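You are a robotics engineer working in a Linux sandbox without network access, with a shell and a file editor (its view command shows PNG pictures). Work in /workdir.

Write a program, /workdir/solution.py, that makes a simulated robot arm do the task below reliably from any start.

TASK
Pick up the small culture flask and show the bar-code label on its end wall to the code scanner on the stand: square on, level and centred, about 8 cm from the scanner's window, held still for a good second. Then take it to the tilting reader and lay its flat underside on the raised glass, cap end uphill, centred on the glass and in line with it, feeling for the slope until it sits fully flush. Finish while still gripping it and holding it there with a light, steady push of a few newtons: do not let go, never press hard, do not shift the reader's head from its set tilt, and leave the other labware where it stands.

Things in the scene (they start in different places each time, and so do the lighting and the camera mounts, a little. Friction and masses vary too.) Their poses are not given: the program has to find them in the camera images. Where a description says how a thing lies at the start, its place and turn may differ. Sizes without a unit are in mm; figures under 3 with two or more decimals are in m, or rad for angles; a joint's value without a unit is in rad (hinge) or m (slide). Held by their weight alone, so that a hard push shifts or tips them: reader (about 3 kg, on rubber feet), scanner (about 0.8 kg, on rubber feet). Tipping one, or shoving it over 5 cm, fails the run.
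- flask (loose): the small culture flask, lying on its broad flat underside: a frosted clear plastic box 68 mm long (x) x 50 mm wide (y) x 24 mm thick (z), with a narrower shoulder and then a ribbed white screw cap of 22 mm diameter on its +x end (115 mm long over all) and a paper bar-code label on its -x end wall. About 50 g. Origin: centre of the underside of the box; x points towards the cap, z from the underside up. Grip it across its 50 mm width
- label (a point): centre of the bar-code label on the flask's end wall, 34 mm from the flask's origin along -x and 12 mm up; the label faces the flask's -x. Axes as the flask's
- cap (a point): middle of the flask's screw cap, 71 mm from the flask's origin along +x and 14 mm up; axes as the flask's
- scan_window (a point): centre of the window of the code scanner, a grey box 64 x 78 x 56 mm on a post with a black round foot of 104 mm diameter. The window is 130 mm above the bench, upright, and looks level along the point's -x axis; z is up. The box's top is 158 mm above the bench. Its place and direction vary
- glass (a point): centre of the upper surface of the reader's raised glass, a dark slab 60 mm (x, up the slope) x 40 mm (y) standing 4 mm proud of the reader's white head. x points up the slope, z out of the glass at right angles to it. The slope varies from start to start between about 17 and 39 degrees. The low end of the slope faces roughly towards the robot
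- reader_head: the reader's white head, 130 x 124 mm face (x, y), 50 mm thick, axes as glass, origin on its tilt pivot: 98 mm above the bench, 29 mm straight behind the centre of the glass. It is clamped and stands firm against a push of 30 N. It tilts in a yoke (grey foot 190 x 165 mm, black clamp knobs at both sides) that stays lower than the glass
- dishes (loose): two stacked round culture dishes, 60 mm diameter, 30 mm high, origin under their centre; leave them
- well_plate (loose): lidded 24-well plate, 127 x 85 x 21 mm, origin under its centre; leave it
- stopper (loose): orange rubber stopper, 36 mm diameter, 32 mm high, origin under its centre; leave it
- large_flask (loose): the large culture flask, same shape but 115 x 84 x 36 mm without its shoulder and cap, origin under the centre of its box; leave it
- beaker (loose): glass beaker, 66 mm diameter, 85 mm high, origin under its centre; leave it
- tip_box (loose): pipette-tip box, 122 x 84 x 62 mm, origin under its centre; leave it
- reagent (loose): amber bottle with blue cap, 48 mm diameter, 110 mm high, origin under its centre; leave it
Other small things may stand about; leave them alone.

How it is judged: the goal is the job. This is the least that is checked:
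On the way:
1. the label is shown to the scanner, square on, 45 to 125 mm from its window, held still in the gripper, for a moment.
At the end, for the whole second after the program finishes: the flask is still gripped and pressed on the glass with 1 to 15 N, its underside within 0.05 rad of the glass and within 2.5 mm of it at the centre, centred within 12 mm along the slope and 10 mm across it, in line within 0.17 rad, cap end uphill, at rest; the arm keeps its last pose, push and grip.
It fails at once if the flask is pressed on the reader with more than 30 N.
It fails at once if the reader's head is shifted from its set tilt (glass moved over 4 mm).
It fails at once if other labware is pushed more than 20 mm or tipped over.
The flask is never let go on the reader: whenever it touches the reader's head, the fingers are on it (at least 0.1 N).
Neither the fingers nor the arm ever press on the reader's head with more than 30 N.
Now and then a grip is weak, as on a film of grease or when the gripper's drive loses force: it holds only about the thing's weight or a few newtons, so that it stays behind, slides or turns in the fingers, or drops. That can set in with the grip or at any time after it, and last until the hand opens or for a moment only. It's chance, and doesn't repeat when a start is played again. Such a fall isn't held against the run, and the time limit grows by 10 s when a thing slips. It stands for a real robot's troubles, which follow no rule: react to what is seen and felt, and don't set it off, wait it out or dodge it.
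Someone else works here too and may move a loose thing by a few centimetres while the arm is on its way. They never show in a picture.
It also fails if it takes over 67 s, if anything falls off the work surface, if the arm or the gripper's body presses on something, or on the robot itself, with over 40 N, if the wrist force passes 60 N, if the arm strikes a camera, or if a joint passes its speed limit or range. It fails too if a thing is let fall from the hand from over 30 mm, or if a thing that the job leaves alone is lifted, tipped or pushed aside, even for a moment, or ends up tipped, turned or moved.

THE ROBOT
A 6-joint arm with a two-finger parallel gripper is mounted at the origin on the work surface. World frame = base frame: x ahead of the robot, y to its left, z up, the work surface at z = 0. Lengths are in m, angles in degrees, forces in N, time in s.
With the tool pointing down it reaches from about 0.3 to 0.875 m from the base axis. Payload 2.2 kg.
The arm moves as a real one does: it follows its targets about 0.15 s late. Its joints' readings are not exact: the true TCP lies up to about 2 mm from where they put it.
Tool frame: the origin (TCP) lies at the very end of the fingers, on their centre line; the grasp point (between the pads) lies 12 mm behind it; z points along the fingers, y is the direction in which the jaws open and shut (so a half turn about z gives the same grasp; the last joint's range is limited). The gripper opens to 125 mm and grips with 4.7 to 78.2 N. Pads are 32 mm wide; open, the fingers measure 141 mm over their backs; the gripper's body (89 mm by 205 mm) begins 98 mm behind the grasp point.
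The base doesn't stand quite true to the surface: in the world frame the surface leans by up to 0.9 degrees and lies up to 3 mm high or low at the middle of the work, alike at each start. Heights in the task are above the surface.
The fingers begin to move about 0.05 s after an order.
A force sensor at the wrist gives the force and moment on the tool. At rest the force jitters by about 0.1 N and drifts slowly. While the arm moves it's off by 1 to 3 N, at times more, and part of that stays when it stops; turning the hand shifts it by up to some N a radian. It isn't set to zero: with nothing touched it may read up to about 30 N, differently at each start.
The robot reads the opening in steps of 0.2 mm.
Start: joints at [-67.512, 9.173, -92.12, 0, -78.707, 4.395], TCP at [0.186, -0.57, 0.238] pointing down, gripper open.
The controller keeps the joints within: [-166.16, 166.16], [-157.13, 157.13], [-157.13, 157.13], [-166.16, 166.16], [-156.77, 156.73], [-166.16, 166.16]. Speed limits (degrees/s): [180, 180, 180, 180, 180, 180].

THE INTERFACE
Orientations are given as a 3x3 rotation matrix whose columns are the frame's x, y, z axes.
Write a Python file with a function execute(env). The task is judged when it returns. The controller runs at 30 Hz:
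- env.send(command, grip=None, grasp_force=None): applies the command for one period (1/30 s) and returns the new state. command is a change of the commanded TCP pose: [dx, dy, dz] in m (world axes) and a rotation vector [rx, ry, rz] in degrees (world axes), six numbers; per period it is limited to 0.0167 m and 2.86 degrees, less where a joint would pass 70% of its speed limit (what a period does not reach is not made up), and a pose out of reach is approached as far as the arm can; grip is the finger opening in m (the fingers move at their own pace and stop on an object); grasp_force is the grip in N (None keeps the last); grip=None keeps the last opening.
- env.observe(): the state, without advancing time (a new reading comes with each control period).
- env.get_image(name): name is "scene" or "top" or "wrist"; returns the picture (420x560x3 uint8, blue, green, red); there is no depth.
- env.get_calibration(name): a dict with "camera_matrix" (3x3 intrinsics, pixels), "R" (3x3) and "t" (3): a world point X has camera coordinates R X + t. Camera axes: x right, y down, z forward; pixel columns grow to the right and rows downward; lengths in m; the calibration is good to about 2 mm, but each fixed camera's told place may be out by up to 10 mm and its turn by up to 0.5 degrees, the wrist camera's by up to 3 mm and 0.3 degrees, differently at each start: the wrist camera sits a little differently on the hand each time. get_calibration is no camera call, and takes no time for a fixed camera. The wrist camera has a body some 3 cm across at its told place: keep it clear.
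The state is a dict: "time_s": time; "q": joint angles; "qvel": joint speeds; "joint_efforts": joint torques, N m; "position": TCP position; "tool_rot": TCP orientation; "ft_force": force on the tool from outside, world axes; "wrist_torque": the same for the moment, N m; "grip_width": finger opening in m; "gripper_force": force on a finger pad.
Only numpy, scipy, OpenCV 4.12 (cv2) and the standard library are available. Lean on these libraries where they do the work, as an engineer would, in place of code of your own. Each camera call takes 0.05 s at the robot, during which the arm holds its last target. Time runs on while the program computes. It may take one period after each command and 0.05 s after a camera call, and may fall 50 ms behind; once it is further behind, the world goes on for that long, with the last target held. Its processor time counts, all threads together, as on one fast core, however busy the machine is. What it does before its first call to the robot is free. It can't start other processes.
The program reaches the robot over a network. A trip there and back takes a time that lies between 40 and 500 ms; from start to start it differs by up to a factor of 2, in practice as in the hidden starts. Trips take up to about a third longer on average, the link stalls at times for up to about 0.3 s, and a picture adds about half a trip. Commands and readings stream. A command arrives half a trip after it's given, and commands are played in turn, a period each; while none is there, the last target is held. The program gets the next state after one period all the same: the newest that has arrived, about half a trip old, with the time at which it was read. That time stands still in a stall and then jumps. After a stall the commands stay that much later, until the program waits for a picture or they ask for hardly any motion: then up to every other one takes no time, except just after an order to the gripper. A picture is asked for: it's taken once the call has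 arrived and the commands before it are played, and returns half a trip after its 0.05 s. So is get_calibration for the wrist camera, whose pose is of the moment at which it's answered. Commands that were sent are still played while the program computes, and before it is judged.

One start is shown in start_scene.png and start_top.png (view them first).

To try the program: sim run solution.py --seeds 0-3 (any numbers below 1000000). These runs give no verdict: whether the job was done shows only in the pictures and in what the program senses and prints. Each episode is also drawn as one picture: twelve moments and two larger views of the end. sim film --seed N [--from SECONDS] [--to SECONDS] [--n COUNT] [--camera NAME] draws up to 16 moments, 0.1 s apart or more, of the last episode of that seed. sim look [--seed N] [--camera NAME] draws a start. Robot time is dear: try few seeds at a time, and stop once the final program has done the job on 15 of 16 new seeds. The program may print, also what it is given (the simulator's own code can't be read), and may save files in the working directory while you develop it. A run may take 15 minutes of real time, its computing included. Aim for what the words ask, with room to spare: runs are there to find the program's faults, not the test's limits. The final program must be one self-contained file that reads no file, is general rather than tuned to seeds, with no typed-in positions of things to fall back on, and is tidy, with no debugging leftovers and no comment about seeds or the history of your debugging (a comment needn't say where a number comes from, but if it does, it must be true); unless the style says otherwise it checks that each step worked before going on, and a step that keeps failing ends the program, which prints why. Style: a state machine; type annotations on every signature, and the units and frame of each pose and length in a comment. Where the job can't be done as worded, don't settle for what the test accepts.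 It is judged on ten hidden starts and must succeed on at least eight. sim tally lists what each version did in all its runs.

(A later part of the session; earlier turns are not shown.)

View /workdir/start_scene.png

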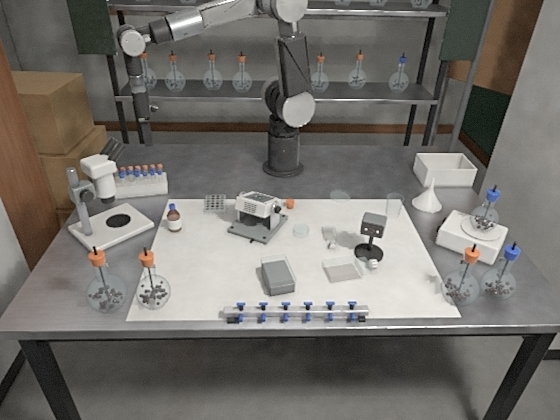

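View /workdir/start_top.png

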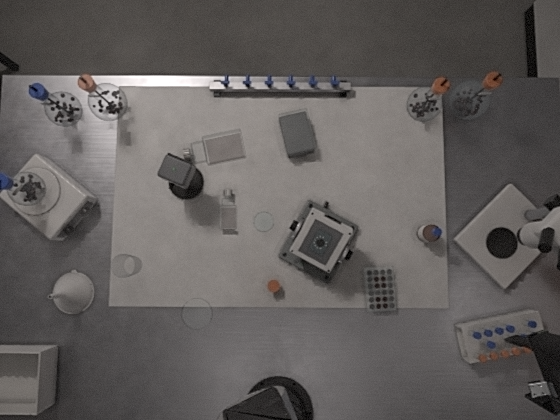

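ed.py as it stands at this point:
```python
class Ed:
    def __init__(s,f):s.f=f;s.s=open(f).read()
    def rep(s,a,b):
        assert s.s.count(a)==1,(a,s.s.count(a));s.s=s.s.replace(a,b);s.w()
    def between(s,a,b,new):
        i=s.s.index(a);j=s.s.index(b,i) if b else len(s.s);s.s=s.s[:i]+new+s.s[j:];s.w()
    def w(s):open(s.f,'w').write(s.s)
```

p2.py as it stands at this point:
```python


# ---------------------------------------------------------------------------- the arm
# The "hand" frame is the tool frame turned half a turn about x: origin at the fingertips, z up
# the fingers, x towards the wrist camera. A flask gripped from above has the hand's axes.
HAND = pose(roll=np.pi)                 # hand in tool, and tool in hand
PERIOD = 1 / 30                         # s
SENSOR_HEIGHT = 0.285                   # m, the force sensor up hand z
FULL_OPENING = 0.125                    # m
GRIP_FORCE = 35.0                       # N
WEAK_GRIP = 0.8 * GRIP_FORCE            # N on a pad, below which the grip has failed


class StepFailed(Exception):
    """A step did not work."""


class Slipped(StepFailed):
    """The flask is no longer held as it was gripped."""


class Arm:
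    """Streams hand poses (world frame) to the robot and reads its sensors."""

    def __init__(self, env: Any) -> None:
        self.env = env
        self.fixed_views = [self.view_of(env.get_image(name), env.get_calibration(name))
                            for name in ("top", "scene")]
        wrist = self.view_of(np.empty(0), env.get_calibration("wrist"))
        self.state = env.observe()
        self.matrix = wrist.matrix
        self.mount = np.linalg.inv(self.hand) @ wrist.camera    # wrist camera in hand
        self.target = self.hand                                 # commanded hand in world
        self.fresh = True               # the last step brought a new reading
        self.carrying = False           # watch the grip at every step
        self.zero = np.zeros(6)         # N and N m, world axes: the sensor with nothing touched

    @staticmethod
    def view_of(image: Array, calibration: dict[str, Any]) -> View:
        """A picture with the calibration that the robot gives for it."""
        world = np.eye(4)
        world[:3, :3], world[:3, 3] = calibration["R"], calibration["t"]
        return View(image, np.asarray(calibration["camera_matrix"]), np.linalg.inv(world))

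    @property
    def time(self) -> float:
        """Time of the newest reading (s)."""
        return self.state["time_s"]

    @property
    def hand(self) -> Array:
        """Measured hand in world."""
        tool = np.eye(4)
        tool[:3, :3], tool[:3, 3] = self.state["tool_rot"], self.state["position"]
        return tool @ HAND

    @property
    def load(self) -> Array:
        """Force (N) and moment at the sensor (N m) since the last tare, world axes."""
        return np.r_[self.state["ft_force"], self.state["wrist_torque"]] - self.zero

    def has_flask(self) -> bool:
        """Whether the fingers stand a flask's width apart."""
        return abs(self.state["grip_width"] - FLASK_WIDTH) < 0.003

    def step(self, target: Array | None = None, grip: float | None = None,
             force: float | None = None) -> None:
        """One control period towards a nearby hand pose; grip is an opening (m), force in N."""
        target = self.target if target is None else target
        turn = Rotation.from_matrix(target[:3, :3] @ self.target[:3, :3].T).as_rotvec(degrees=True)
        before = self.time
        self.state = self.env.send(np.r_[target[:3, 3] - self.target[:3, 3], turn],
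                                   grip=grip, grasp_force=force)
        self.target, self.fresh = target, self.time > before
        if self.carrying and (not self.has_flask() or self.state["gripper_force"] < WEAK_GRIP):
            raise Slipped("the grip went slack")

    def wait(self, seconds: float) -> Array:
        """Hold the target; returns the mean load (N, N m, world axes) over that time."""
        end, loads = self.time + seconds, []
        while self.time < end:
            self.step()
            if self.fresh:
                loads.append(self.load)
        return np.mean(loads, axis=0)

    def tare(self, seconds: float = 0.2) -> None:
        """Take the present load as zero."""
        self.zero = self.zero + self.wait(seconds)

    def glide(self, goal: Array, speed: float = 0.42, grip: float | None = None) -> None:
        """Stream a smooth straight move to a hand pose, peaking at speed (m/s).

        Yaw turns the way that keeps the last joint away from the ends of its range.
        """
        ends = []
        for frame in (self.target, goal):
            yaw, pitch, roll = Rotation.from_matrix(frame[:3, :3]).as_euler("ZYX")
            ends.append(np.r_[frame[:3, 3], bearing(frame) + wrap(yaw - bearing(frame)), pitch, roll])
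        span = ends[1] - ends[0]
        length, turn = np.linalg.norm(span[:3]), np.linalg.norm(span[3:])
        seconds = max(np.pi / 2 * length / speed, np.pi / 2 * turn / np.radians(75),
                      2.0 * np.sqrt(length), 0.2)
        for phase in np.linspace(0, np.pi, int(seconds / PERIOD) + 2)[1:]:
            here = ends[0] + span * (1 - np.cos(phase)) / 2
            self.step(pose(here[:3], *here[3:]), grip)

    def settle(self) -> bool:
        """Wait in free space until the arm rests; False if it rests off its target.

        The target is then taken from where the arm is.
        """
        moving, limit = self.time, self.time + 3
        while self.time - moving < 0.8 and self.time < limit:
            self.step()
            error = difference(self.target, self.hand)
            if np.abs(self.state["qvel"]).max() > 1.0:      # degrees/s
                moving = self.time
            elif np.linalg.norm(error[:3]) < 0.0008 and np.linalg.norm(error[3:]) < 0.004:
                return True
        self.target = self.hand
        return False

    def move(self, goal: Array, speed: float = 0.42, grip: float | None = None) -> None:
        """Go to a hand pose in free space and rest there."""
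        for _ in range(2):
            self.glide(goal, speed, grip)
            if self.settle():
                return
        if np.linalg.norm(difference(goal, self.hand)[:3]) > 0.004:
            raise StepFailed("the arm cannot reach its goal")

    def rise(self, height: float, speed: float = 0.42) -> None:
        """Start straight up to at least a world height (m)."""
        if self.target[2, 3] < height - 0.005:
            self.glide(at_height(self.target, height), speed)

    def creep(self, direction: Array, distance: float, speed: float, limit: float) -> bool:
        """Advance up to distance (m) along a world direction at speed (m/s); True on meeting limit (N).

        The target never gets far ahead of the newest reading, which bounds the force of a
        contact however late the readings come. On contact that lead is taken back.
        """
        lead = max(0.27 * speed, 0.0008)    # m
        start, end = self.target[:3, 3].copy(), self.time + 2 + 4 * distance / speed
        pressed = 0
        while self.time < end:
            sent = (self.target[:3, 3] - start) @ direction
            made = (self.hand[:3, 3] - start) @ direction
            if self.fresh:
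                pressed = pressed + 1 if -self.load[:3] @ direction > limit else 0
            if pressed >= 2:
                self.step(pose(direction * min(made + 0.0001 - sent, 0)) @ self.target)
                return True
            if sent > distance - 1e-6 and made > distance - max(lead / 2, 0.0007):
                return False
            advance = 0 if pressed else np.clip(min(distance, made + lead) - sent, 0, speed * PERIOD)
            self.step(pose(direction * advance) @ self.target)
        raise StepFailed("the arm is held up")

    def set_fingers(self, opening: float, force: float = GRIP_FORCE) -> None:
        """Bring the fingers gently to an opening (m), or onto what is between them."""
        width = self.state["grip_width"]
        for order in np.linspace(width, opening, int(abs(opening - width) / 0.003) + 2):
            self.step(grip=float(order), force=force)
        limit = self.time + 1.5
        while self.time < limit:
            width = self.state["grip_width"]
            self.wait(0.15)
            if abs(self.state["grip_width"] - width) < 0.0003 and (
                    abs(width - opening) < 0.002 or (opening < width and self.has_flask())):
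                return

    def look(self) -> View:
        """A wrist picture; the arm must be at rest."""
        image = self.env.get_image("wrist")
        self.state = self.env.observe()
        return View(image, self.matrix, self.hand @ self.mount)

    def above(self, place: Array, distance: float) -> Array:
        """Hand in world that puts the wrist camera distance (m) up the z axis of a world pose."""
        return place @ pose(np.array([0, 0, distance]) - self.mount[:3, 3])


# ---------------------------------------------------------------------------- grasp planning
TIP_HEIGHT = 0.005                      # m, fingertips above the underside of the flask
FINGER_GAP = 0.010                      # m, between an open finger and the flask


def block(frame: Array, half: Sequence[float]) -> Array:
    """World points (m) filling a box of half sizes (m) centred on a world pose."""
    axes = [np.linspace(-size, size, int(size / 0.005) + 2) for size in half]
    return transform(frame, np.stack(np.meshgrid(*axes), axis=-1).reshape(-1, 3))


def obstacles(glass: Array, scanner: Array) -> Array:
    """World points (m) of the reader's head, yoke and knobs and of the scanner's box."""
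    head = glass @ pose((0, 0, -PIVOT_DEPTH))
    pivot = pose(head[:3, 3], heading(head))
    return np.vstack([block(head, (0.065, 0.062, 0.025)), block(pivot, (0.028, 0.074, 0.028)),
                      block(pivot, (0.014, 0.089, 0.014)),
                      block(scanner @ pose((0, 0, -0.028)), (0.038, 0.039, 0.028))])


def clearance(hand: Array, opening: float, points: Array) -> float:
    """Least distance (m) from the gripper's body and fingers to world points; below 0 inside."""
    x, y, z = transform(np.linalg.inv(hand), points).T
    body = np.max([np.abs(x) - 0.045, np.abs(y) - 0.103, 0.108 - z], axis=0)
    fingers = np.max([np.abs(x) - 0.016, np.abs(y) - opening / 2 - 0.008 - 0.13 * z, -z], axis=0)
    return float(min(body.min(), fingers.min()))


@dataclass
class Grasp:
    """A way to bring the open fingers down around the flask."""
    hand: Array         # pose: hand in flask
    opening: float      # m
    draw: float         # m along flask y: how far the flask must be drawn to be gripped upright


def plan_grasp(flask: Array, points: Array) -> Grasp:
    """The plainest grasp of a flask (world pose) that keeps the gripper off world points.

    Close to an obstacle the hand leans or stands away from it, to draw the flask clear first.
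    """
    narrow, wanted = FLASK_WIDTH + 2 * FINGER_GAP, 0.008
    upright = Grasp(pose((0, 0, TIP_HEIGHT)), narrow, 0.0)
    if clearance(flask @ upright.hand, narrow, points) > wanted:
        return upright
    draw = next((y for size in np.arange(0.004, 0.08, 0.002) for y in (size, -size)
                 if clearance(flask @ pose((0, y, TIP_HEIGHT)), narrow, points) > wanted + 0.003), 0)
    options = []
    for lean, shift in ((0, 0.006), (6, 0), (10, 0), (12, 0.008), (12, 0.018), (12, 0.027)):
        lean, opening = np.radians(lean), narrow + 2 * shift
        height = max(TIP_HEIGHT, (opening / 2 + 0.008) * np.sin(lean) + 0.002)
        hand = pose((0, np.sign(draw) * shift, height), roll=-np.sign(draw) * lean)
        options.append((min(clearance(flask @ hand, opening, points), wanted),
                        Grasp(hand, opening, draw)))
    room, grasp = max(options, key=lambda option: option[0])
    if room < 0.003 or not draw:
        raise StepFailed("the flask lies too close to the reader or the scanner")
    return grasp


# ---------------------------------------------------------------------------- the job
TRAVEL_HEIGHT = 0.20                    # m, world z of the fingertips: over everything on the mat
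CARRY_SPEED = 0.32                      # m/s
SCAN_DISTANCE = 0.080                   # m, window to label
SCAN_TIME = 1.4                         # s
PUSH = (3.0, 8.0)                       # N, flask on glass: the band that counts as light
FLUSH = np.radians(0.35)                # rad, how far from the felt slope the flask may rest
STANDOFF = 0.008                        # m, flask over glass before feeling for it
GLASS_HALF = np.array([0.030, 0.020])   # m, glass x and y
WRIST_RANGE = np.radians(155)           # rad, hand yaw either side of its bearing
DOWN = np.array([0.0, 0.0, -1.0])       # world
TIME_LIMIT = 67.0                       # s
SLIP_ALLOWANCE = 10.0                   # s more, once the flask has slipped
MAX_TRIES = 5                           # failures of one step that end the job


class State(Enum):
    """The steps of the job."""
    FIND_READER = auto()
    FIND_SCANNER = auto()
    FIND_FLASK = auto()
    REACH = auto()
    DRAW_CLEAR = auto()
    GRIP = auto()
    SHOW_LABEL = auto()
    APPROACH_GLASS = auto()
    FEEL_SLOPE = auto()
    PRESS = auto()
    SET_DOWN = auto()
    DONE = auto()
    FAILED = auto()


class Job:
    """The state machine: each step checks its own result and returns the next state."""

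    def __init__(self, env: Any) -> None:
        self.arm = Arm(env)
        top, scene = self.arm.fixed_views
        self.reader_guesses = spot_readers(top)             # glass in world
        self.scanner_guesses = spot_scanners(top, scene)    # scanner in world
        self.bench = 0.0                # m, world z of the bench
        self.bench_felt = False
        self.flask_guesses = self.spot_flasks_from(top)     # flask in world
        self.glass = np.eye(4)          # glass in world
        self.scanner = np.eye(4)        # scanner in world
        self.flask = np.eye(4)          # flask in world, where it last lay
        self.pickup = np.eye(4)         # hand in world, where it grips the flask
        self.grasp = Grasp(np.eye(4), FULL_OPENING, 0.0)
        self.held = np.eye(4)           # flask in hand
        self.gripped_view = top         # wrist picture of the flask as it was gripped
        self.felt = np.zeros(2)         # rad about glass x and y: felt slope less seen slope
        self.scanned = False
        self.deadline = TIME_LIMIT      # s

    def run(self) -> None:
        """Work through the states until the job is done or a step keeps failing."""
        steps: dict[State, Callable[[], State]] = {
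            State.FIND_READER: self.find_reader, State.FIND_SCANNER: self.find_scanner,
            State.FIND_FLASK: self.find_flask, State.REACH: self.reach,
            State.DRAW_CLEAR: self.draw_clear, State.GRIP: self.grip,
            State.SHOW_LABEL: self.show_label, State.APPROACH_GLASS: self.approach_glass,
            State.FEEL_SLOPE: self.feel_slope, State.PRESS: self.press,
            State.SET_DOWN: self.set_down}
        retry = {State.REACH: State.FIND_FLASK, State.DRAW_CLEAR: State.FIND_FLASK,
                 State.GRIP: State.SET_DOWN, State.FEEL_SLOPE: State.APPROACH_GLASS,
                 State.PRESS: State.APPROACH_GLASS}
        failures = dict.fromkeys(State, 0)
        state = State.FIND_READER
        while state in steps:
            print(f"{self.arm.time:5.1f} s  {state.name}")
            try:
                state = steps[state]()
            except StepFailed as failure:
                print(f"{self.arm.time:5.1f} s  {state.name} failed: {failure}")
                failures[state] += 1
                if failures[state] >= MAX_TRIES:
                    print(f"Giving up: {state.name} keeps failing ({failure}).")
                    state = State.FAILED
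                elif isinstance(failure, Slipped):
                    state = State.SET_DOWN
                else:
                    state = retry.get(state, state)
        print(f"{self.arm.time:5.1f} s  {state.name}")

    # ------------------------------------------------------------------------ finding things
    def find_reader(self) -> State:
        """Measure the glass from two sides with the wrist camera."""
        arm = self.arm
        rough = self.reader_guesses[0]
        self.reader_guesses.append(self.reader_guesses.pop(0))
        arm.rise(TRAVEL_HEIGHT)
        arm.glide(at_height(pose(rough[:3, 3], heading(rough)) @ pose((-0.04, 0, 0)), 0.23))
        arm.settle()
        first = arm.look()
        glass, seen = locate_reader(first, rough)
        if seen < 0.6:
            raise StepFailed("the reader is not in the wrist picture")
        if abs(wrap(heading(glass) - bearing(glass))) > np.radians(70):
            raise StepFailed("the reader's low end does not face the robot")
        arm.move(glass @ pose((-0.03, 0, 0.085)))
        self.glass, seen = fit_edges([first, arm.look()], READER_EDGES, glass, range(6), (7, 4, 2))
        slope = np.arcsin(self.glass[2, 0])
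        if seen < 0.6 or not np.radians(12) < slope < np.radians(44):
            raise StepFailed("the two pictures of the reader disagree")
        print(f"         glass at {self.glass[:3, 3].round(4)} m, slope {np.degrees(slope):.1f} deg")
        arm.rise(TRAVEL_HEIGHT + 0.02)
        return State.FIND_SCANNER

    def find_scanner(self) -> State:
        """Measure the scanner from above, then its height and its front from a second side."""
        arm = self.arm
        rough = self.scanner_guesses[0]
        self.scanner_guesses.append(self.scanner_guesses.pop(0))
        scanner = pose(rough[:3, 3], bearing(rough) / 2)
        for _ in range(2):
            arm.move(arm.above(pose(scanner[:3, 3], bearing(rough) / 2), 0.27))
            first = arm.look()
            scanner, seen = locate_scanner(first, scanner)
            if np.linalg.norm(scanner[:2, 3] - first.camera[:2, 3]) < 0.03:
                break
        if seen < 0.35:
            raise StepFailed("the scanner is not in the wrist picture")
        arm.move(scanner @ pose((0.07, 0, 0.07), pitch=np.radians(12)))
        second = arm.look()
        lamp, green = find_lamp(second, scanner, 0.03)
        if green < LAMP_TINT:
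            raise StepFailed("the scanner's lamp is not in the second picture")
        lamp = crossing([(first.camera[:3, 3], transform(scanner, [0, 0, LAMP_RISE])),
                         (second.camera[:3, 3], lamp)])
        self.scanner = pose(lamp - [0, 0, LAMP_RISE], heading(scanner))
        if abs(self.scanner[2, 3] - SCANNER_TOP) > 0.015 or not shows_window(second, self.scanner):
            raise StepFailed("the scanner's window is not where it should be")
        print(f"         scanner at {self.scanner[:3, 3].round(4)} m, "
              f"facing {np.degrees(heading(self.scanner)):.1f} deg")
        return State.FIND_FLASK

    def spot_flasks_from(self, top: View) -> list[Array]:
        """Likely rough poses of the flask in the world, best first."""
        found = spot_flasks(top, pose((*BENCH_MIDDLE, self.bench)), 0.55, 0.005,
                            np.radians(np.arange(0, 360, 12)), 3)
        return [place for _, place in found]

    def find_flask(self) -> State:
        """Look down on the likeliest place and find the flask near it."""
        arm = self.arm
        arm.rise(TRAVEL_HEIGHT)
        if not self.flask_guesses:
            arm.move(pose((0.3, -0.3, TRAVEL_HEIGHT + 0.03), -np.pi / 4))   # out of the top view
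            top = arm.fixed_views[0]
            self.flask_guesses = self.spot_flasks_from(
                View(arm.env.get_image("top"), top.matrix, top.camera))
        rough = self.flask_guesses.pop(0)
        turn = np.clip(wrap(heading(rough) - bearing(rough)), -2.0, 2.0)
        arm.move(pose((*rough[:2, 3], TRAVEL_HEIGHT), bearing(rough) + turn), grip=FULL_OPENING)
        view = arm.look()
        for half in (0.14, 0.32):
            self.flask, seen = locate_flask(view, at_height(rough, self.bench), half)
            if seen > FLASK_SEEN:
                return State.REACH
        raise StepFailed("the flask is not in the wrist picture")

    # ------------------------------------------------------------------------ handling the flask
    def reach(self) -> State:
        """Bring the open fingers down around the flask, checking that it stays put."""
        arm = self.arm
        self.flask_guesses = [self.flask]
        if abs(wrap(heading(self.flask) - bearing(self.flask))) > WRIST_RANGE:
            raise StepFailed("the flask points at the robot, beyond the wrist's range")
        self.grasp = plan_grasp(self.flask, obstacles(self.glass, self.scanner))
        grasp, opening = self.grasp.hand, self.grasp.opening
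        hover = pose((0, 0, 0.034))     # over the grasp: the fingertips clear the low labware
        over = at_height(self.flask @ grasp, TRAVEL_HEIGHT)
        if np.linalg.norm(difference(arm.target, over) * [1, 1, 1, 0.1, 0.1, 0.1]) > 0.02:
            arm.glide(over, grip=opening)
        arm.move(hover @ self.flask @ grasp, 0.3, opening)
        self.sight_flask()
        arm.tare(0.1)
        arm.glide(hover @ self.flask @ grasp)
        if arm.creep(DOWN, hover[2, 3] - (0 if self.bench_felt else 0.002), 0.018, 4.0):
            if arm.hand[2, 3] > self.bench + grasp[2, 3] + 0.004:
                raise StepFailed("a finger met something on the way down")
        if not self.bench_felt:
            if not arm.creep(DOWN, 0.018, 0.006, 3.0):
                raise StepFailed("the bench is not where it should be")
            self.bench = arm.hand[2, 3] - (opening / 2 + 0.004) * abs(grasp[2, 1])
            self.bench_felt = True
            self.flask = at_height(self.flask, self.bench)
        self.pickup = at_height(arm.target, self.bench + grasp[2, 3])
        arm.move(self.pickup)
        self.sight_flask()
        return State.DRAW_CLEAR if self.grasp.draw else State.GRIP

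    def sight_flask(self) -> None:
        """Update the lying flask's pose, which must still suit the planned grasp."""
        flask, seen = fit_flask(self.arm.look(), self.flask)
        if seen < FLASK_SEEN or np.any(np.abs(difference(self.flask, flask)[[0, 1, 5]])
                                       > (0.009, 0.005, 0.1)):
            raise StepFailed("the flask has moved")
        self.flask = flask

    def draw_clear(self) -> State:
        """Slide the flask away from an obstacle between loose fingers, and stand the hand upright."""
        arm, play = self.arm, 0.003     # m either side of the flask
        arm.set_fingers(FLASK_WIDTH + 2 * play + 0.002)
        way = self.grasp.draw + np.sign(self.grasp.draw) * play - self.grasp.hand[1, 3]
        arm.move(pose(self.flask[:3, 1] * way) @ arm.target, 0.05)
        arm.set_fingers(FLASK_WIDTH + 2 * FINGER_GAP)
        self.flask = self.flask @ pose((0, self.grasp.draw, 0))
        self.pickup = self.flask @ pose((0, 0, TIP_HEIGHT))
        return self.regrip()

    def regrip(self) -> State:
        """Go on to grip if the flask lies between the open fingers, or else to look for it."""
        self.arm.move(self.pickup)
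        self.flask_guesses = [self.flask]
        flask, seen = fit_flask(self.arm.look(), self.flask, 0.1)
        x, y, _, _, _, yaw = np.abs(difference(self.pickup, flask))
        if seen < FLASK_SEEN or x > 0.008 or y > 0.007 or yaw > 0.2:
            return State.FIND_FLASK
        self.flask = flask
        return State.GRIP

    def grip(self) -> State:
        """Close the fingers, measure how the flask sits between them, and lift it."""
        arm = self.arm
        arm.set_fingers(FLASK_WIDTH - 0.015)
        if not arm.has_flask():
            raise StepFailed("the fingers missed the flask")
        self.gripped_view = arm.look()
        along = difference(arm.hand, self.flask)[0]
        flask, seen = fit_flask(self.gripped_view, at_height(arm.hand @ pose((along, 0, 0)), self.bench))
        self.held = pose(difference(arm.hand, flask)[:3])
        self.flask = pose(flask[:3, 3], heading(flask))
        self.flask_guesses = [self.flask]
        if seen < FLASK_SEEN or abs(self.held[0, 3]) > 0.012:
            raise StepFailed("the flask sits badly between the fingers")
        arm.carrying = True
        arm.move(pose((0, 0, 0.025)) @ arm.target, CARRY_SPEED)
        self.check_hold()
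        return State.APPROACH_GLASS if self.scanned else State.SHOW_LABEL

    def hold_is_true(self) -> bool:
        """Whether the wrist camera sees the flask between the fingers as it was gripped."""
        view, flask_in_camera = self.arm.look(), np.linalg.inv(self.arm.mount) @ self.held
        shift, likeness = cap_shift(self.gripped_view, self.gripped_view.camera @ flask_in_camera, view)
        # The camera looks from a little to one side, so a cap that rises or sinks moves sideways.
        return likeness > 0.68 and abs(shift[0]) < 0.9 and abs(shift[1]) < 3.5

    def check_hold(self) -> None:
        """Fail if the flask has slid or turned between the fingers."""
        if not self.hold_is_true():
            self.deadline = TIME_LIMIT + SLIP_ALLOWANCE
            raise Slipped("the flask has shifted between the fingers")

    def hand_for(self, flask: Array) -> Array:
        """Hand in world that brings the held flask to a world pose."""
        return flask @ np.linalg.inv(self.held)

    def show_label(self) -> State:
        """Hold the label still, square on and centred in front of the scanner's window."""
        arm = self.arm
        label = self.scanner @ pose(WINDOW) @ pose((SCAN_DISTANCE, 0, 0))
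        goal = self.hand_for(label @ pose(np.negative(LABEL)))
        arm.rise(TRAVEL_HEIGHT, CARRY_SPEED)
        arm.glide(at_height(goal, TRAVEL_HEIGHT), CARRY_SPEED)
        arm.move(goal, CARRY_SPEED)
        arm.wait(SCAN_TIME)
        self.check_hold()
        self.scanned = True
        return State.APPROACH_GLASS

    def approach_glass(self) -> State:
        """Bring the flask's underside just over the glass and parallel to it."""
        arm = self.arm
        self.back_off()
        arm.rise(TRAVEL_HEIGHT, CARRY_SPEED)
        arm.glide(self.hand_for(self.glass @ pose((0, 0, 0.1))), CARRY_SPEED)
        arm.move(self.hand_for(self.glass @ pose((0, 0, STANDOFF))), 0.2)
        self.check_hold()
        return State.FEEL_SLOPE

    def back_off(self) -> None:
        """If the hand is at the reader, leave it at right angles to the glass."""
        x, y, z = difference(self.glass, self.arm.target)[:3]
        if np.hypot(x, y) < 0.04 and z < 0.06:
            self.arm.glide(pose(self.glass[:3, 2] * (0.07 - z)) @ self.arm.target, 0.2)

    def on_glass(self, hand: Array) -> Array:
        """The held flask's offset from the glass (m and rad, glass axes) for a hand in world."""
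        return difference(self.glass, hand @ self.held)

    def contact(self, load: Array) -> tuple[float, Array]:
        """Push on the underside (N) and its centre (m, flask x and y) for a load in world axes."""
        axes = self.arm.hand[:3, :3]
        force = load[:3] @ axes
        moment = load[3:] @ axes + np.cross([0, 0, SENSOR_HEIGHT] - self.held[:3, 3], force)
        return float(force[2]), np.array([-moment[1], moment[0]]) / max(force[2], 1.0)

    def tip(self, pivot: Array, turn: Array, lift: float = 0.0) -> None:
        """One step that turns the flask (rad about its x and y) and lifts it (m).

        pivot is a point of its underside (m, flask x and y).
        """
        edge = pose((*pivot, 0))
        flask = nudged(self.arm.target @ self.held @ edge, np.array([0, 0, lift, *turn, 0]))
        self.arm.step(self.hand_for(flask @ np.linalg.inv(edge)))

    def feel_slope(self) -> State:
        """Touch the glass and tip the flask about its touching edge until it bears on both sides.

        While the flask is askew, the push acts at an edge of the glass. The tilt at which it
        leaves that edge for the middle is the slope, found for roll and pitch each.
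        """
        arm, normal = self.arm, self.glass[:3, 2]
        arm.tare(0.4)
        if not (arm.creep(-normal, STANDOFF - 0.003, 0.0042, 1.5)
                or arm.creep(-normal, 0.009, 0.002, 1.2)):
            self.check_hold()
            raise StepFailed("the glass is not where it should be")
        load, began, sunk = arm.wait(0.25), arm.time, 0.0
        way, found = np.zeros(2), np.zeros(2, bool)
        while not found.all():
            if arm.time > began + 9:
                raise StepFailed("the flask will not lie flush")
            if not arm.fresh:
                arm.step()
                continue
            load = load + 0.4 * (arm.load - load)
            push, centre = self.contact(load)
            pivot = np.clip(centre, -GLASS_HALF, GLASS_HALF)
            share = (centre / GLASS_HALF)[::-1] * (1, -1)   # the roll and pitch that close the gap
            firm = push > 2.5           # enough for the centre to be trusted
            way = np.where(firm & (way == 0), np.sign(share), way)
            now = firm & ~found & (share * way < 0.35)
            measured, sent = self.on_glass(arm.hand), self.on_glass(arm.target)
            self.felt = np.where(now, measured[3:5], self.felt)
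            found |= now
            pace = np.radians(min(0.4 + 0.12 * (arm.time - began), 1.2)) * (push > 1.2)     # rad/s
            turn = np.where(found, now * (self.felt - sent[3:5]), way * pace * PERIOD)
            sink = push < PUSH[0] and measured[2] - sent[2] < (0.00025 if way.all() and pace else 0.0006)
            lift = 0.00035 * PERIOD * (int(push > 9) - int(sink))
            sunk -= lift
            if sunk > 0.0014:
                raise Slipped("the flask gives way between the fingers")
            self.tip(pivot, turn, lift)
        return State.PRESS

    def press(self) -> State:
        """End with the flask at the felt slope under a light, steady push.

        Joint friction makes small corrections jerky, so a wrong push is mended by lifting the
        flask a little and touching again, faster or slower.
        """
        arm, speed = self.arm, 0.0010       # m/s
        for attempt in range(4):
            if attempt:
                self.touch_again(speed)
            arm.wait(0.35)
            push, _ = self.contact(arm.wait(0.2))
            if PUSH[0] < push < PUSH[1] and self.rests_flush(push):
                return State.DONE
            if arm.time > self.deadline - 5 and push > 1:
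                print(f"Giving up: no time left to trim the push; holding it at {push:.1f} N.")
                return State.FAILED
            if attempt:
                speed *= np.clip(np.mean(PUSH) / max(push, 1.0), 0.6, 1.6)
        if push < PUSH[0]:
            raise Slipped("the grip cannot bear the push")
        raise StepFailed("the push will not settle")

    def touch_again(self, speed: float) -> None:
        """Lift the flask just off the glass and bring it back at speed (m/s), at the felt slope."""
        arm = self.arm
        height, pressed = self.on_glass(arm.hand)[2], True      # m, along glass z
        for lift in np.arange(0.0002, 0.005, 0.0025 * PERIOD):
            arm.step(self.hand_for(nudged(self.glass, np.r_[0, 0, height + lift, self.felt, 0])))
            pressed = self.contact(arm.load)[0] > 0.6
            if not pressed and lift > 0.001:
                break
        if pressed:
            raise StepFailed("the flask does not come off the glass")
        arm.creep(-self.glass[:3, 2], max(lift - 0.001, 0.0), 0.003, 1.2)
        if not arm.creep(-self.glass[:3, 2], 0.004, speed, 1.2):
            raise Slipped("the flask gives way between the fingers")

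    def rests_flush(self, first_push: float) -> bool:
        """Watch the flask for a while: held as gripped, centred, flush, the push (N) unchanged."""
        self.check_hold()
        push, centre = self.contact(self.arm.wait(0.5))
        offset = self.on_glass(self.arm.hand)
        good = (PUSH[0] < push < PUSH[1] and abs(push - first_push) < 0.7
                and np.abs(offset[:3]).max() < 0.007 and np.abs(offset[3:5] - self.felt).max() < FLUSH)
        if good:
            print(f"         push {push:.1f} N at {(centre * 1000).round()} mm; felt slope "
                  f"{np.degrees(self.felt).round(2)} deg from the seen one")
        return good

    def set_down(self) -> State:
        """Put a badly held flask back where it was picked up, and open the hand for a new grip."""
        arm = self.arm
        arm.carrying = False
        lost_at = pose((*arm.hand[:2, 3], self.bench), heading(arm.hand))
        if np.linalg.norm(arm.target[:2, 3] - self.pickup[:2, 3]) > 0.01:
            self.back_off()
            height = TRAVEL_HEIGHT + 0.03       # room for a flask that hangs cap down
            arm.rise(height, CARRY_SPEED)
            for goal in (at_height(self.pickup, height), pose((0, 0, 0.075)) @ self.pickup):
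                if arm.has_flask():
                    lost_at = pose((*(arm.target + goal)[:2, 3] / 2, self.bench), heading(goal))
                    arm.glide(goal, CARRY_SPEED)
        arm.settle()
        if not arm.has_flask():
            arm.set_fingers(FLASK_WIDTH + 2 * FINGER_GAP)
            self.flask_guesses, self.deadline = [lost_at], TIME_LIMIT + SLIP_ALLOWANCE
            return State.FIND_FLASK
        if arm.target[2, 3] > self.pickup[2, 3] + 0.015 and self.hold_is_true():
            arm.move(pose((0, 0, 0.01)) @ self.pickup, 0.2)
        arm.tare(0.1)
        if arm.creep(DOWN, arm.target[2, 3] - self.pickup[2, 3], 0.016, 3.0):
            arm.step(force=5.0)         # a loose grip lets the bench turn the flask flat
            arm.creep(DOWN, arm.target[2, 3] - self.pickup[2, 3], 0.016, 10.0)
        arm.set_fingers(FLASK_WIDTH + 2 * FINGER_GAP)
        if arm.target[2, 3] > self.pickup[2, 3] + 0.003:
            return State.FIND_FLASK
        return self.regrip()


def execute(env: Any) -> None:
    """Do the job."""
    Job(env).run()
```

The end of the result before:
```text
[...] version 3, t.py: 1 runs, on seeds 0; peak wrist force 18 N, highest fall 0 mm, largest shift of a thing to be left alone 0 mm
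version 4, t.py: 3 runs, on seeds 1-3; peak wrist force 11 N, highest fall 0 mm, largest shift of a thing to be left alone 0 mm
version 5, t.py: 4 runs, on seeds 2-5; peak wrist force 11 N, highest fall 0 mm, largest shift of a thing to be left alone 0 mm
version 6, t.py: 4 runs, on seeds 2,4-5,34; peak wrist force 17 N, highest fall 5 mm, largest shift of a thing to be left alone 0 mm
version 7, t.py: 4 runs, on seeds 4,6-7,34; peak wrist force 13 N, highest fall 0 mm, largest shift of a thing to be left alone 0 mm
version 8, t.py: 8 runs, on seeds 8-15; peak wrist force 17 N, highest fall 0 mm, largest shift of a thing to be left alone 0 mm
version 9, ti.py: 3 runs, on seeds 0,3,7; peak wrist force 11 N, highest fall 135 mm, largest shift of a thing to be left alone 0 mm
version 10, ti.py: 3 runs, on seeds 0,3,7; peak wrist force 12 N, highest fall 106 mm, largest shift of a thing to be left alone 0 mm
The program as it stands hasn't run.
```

```bash
cd /workdir; cat > e_.py <<'EOF'
from ed import Ed
e=Ed('p2.py')
e.rep('''        The camera looks from a little to one side, so a cap that rises or sinks moves sideways.
''','''        The camera looks from a little to one side, so a cap that rises or sinks moves sideways,
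        by more than the pixel or so that changing shadows move its ribs.
''')
e.rep("abs(sideways) < 0.9 + 0.05 * abs(down)","abs(sideways) < 1.6 + 0.05 * abs(down)")
e.rep('''        arm.creep(-self.glass[:3, 2], max(lift - 0.001, 0.0), 0.003, 1.2)
        if not arm.creep(-self.glass[:3, 2], 0.004, speed, 1.2):
''','''        if not (arm.creep(-normal, max(lift - 0.001, 0.0), 0.003, 1.2)
                or arm.creep(-normal, 0.004, speed, 1.2)):
''')
e.rep('''        arm = self.arm
        height, pressed =''','''        arm, normal = self.arm, self.glass[:3, 2]
        height, pressed =''')
e.between('    def set_down(self)','        slide = 0.0\n        if arm.target[2, 3] > self.pickup','''    def return_flask(self) -> Array:
        """Bring a badly held flask back over where it was picked up, for as long as it is held.

        Returns x and y (m, world) around which to look for it if it has dropped.
        """
        arm, low = self.arm, self.pickup[2, 3] + 0.075      # m, world z
        high = TRAVEL_HEIGHT + 0.03     # m, world z: room for a flask that hangs cap down
        last_held, goals = arm.target[:2, 3], []
        if np.linalg.norm(last_held - self.pickup[:2, 3]) > 0.01:
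            self.back_off()
            goals = [at_height(arm.target, high), at_height(self.pickup, high)]
        if goals or arm.target[2, 3] > low + 0.005:
            goals.append(at_height(self.pickup, low))
        for goal in goals:
            if arm.has_flask():
                last_held = (arm.target[:2, 3] + goal[:2, 3]) / 2
                arm.glide(goal, CARRY_SPEED)
        arm.settle()
        return last_held

    def set_down(self) -> State:
        """Put a badly held flask back where it was picked up, and open the hand for a new grip."""
        arm, opening = self.arm, FLASK_WIDTH + 2 * FINGER_GAP
        arm.carrying = False
        last_held = self.return_flask()
        if not arm.has_flask():
            arm.set_fingers(opening)
            self.flask = pose((*last_held, self.bench), heading(self.pickup))
            self.flask_guesses, self.deadline = [self.flask], TIME_LIMIT + SLIP_ALLOWANCE
            return State.FIND_FLASK
''')
e.rep('''        slide = 0.0
        if arm.target[2, 3] > self.pickup''','''        slide = 0.0                     # m, along hand x
        if arm.target[2, 3] > self.pickup''')
e.rep("hover = pose((0, 0, 0.034))     # over the grasp: the fingertips clear the low labware","hover = pose((0, 0, 0.034))     # m, world z over the grasp: clear of the low labware")
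e.rep('''        narrow, wanted = FLASK''' if False else '''    narrow, wanted = FLASK_WIDTH + 2 * FINGER_GAP, 0.008
''','''    narrow, wanted = FLASK_WIDTH + 2 * FINGER_GAP, 0.008    # m: opening, clearance
''')
e.rep('''    for lean, shift in ((0, 0.006), (6, 0), (10, 0), (12, 0.008), (12, 0.018), (12, 0.027)):
''','''    # Lean in degrees about flask x, shift in m along flask y.
    for lean, shift in ((0, 0.006), (6, 0), (10, 0), (12, 0.008), (12, 0.018), (12, 0.027)):
''')
EOF
python3 e_.py; cat p1.py p2.py > solution.py; cat p1.py p2.py dev.py > t.py; cat t.py inj.py > ti.py
python3 - <<'EOF'
import ast,re
s=open('/workdir/solution.py').read();t=ast.parse(s)
for n in ast.walk(t):
    if isinstance(n,ast.FunctionDef):
        if n.returns is None or any(a.annotation is None and a.arg!='self' for a in n.args.args):print('ann',n.name)
        if len(re.findall(r'\b'+n.name+r'\b',s))<2:print('unused',n.name)
for w in set(re.findall(r'^([A-Z_]+) =',s,re.M))|{'Any','Callable','Iterable','Iterator','Sequence'}:
    if len(re.findall(r'\b'+w+r'\b',s))<2:print('unused',w)
print(max(map(len,s.splitlines())),sum(len(l)>100 for l in s.splitlines()))
EOF
sim run solution.py --seeds 100-103 | tee f1.log
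```

```text
unused execute
105 22
seed 100: ran (42.6 s, 0.68 s of it while the program computed)
  peaks (forces smoothed over 0.04 s; joint_speed as a share of its limit): {'wrist_N': 11.37, 'joint_speed': 0.66}
  printed:
      0.4 s  FIND_READER
             glass at [ 0.5574 -0.3051  0.1224] m, slope 37.8 deg
      7.1 s  FIND_SCANNER
             scanner at [0.528  0.4547 0.1601] m, facing -20.3 deg
     11.8 s  FIND_FLASK
     13.9 s  REACH
     20.6 s  GRIP
     22.2 s  SHOW_LABEL
     26.7 s  APPROACH_GLASS
     31.6 s  FEEL_SLOPE
     36.7 s  PRESS
             push 6.7 N at [35. 20.] mm; felt slope [-0.   -0.52] deg from the seen one
     41.2 s  DONE
seed 101: ran (45.12 s, 0.57 s of it while the program computed)
  peaks (forces smoothed over 0.04 s; joint_speed as a share of its limit): {'wrist_N': 11.91, 'joint_speed': 0.51}
  printed:
      0.6 s  FIND_READER
             glass at [ 0.6433 -0.2934  0.1256] m, slope 22.6 deg
      6.2 s  FIND_SCANNER
             scanner at [0.5161 0.305  0.1603] m, facing -11.5 deg
     10.7 s  FIND_FLASK
     12.6 s  REACH
     19.4 s  GRIP
     20.5 s  GRIP failed: the grip went slack
     20.5 s  SET_DOWN
     21.8 s  GRIP
     23.8 s  SHOW_LABEL
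     28.6 s  APPROACH_GLASS
     33.1 s  FEEL_SLOPE
     38.4 s  PRESS
             push 3.4 N at [13. 18.] mm; felt slope [ 0.65 -0.54] deg from the seen one
     43.7 s  DONE
seed 102: ran (43.68 s, 0.63 s of it while the program computed)
  peaks (forces smoothed over 0.04 s; joint_speed as a share of its limit): {'wrist_N': 8.17, 'joint_speed': 0.55}; upsets: ['flask was moved 26 mm at 11.1 s']
  printed:
      0.4 s  FIND_READER
             glass at [ 0.6416 -0.2459  0.1237] m, slope 32.5 deg
      6.4 s  FIND_SCANNER
             scanner at [0.4943 0.3399 0.1563] m, facing -11.3 deg
     10.6 s  FIND_FLASK
     12.2 s  REACH
     19.3 s  GRIP
     20.1 s  GRIP failed: the grip went slack
     20.1 s  SET_DOWN
     21.3 s  GRIP
     23.2 s  SHOW_LABEL
     26.7 s  APPROACH_GLASS
     30.8 s  FEEL_SLOPE
     34.9 s  PRESS
             push 7.0 N at [ 0. 10.] mm; felt slope [0.25 0.28] deg from the seen one
     42.3 s  DONE
seed 103: ran (51.71 s, 0.81 s of it while the program computed)
  peaks (forces smoothed over 0.04 s; joint_speed as a share of its limit): {'wrist_N': 10.42, 'joint_speed': 0.45}; upsets: ['flask was moved 18 mm at 5.5 s']
  printed:
      0.5 s  FIND_READER
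      3.7 s  FIND_READER failed: the reader is not in the wrist picture
      3.7 s  FIND_READER
      7.6 s  FIND_READER failed: the reader is not in the wrist picture
      7.6 s  FIND_READER
             glass at [ 0.486  -0.3246  0.1236] m, slope 34.9 deg
     13.7 s  FIND_SCANNER
             scanner at [0.5695 0.2898 0.1603] m, facing -19.6 deg
     18.1 s  FIND_FLASK
     20.1 s  REACH
     27.2 s  GRIP
     29.1 s  SHOW_LABEL
     33.9 s  APPROACH_GLASS
     38.5 s  FEEL_SLOPE
     43.8 s  PRESS
             push 3.4 N at [35.  8.] mm; felt slope [ 0.39 -0.63] deg from the seen one
     50.3 s  DONE
seed 100 drawn, picture: /workdir/pics/film_36_100.png
seed 101 drawn, picture: /workdir/pics/film_36_101.png
seed 102 drawn, picture: /workdir/pics/film_36_102.png
seed 103 drawn, picture: /workdir/pics/film_36_103.png
4 run
```

View /workdir/pics/film_36_103.png

```bash
cd /workdir; sim film --seed 103 --from 2.5 --to 13 --n 12 --camera wrist
```

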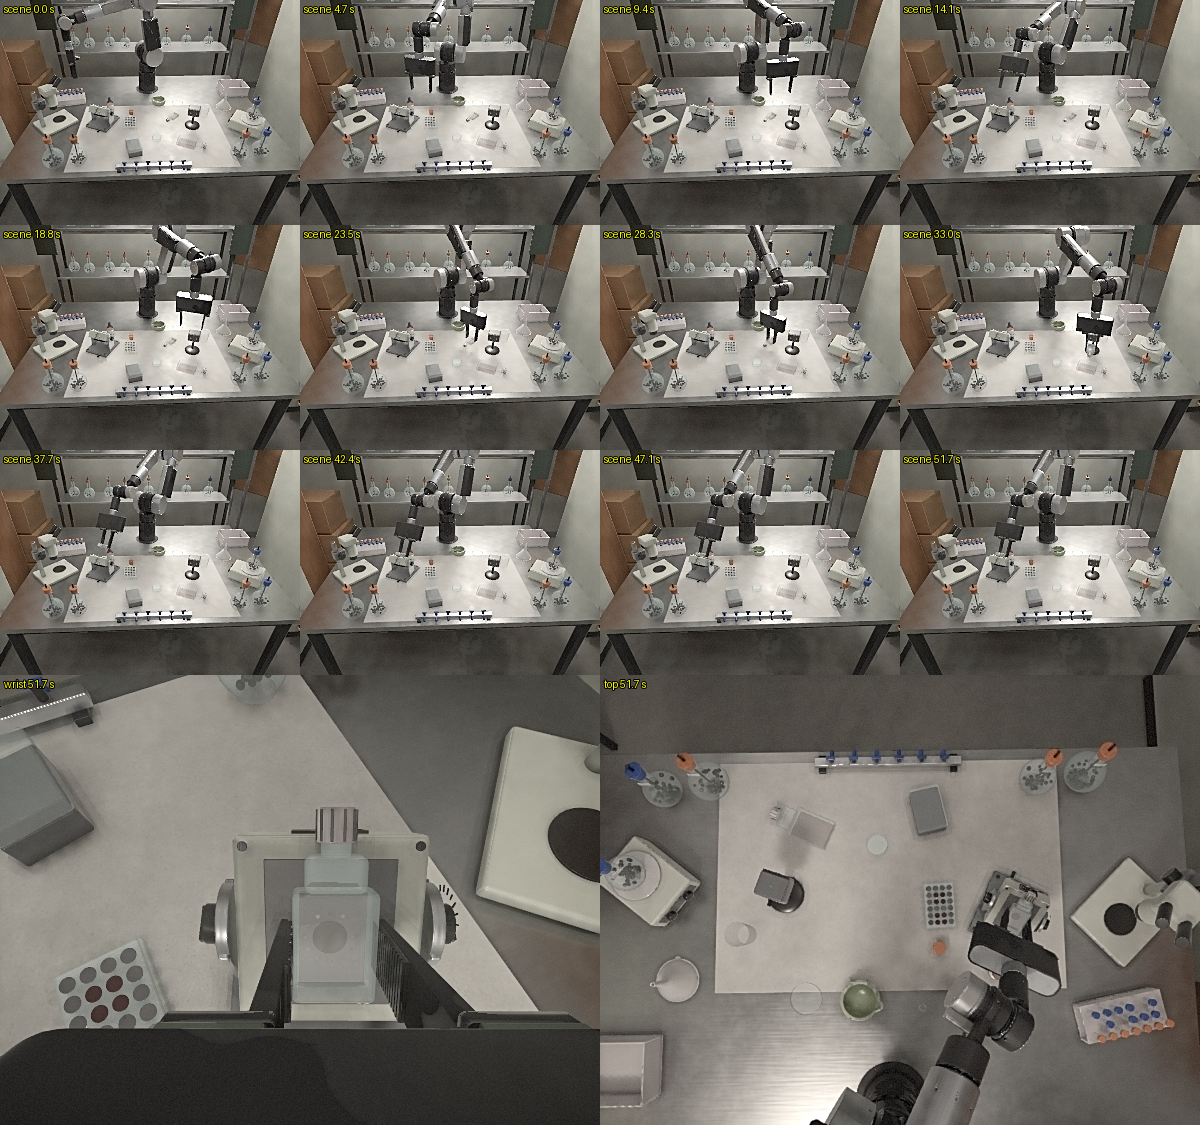

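```text
picture: /workdir/pics/part_1_103.png
```

View /workdir/pics/part_1_103.png

```bash
cd /workdir; cat an.py; cat t2.py | head -40; ls d | wc -l
```

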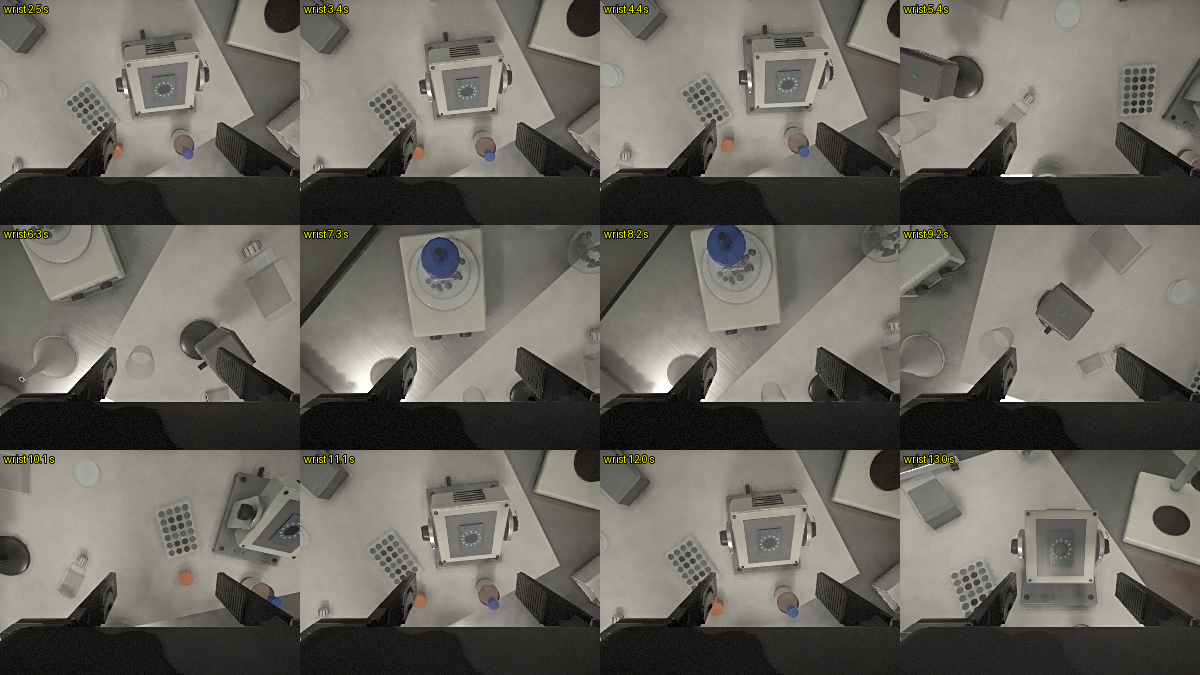

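```text
import sys
from u import *
exec(open('p1.py').read()+open('p2.py').read())
def loadrun(n):
    D=pickle.load(open(n if 'pkl' in n else f'd/run_{n}.pkl','rb'));D['V']=[View(*v[:3]) for v in D['views']];return D
def hand(s):
    T=np.eye(4);T[:3,:3]=s['tool_rot'];T[:3,3]=s['position'];return T@HAND
def trace(D,t0,t1,n=8):
    L=[l for l in D['log'] if t0<l[0]['time_s']<t1];k=[1e3]*3+[57.3]*3
    for i in range(0,len(L)-n,n):
        s,T,_=L[i+n//2];l=np.mean([x[2] for x in L[i:i+n]],0);h=hand(s);F=l[:3]@h[:3,:3];M=l[3:]@h[:3,:3]+np.cross([0,0,SENSOR_HEIGHT]-D['held'][:3,3],F)
        print(round(s['time_s'],1),(difference(D['glass'],h@D['held'])*k).round(2)[:5],(difference(D['glass'],T@D['held'])*k).round(2)[2:5],'F',F.round(1),'cop',(np.array([-M[1],M[0]])/max(F[2],1)*1e3).round(),round(s['gripper_force'],1))
def crops(D,idx,T=None):
    o=[]
    for i in idx:
        v=D['V'][i];im=cv2.resize(np.clip(v.image[80:330,220:400]*1.3,0,255).astype('uint8'),None,fx=2.5,fy=2.5,interpolation=cv2.INTER_CUBIC)
        if T is not None:
          for p in v.project(transform(T,FLASK_EDGES.points)):cv2.circle(im,tuple(((p-[220,80]+.5)*2.5-.5).round().astype(int)),1,(0,0,255),-1)
        o.append(im)
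    return o
from t1 import *
def load(i):
    r=[]
    for nm,k in(('tops',0),('scenes',1)):
        v=V(cv2.imread(f'{nm}/{i}.png'),S[k][2]);v.matrix=np.linalg.inv(pickle.load(open(f'reg/{nm}{i}.pkl','rb')))@v.matrix;r.append(v)
    return r
if __name__=='__main__':
  acc=[]
  for i in [0,1,2,3,7,8,9,10,13,14,15,17,19,21,22,23,24,27,28,29,30,31,32,33,38]:
    top,_=load(i)
    f=spot_flasks(top,pose((.55,0.05,0)),.2,.004,1)[0][1]
    f=spot_flasks(top,f,.1,.002,1)[0][1]
    c=top.rectify(f@pose((.022,0,.01)),.1,.001);c-=np.median(c,axis=(0,1));acc.append(c)
  m=np.median(acc,0);acc.append(m)
  cv2.imwrite('a.png',np.vstack([grid([np.clip(170+400*a,0,255) for a in acc],7),grid([np.clip(128+2000*cv2.GaussianBlur(a[...,2]-a[...,1],(0,0),3),0,255)[...,None].repeat(3,2) for a in acc],7)]))
  print(m[100,40:170:3].mean(1),m[60:140:3,80].mean(1),m[100,80])
32
```

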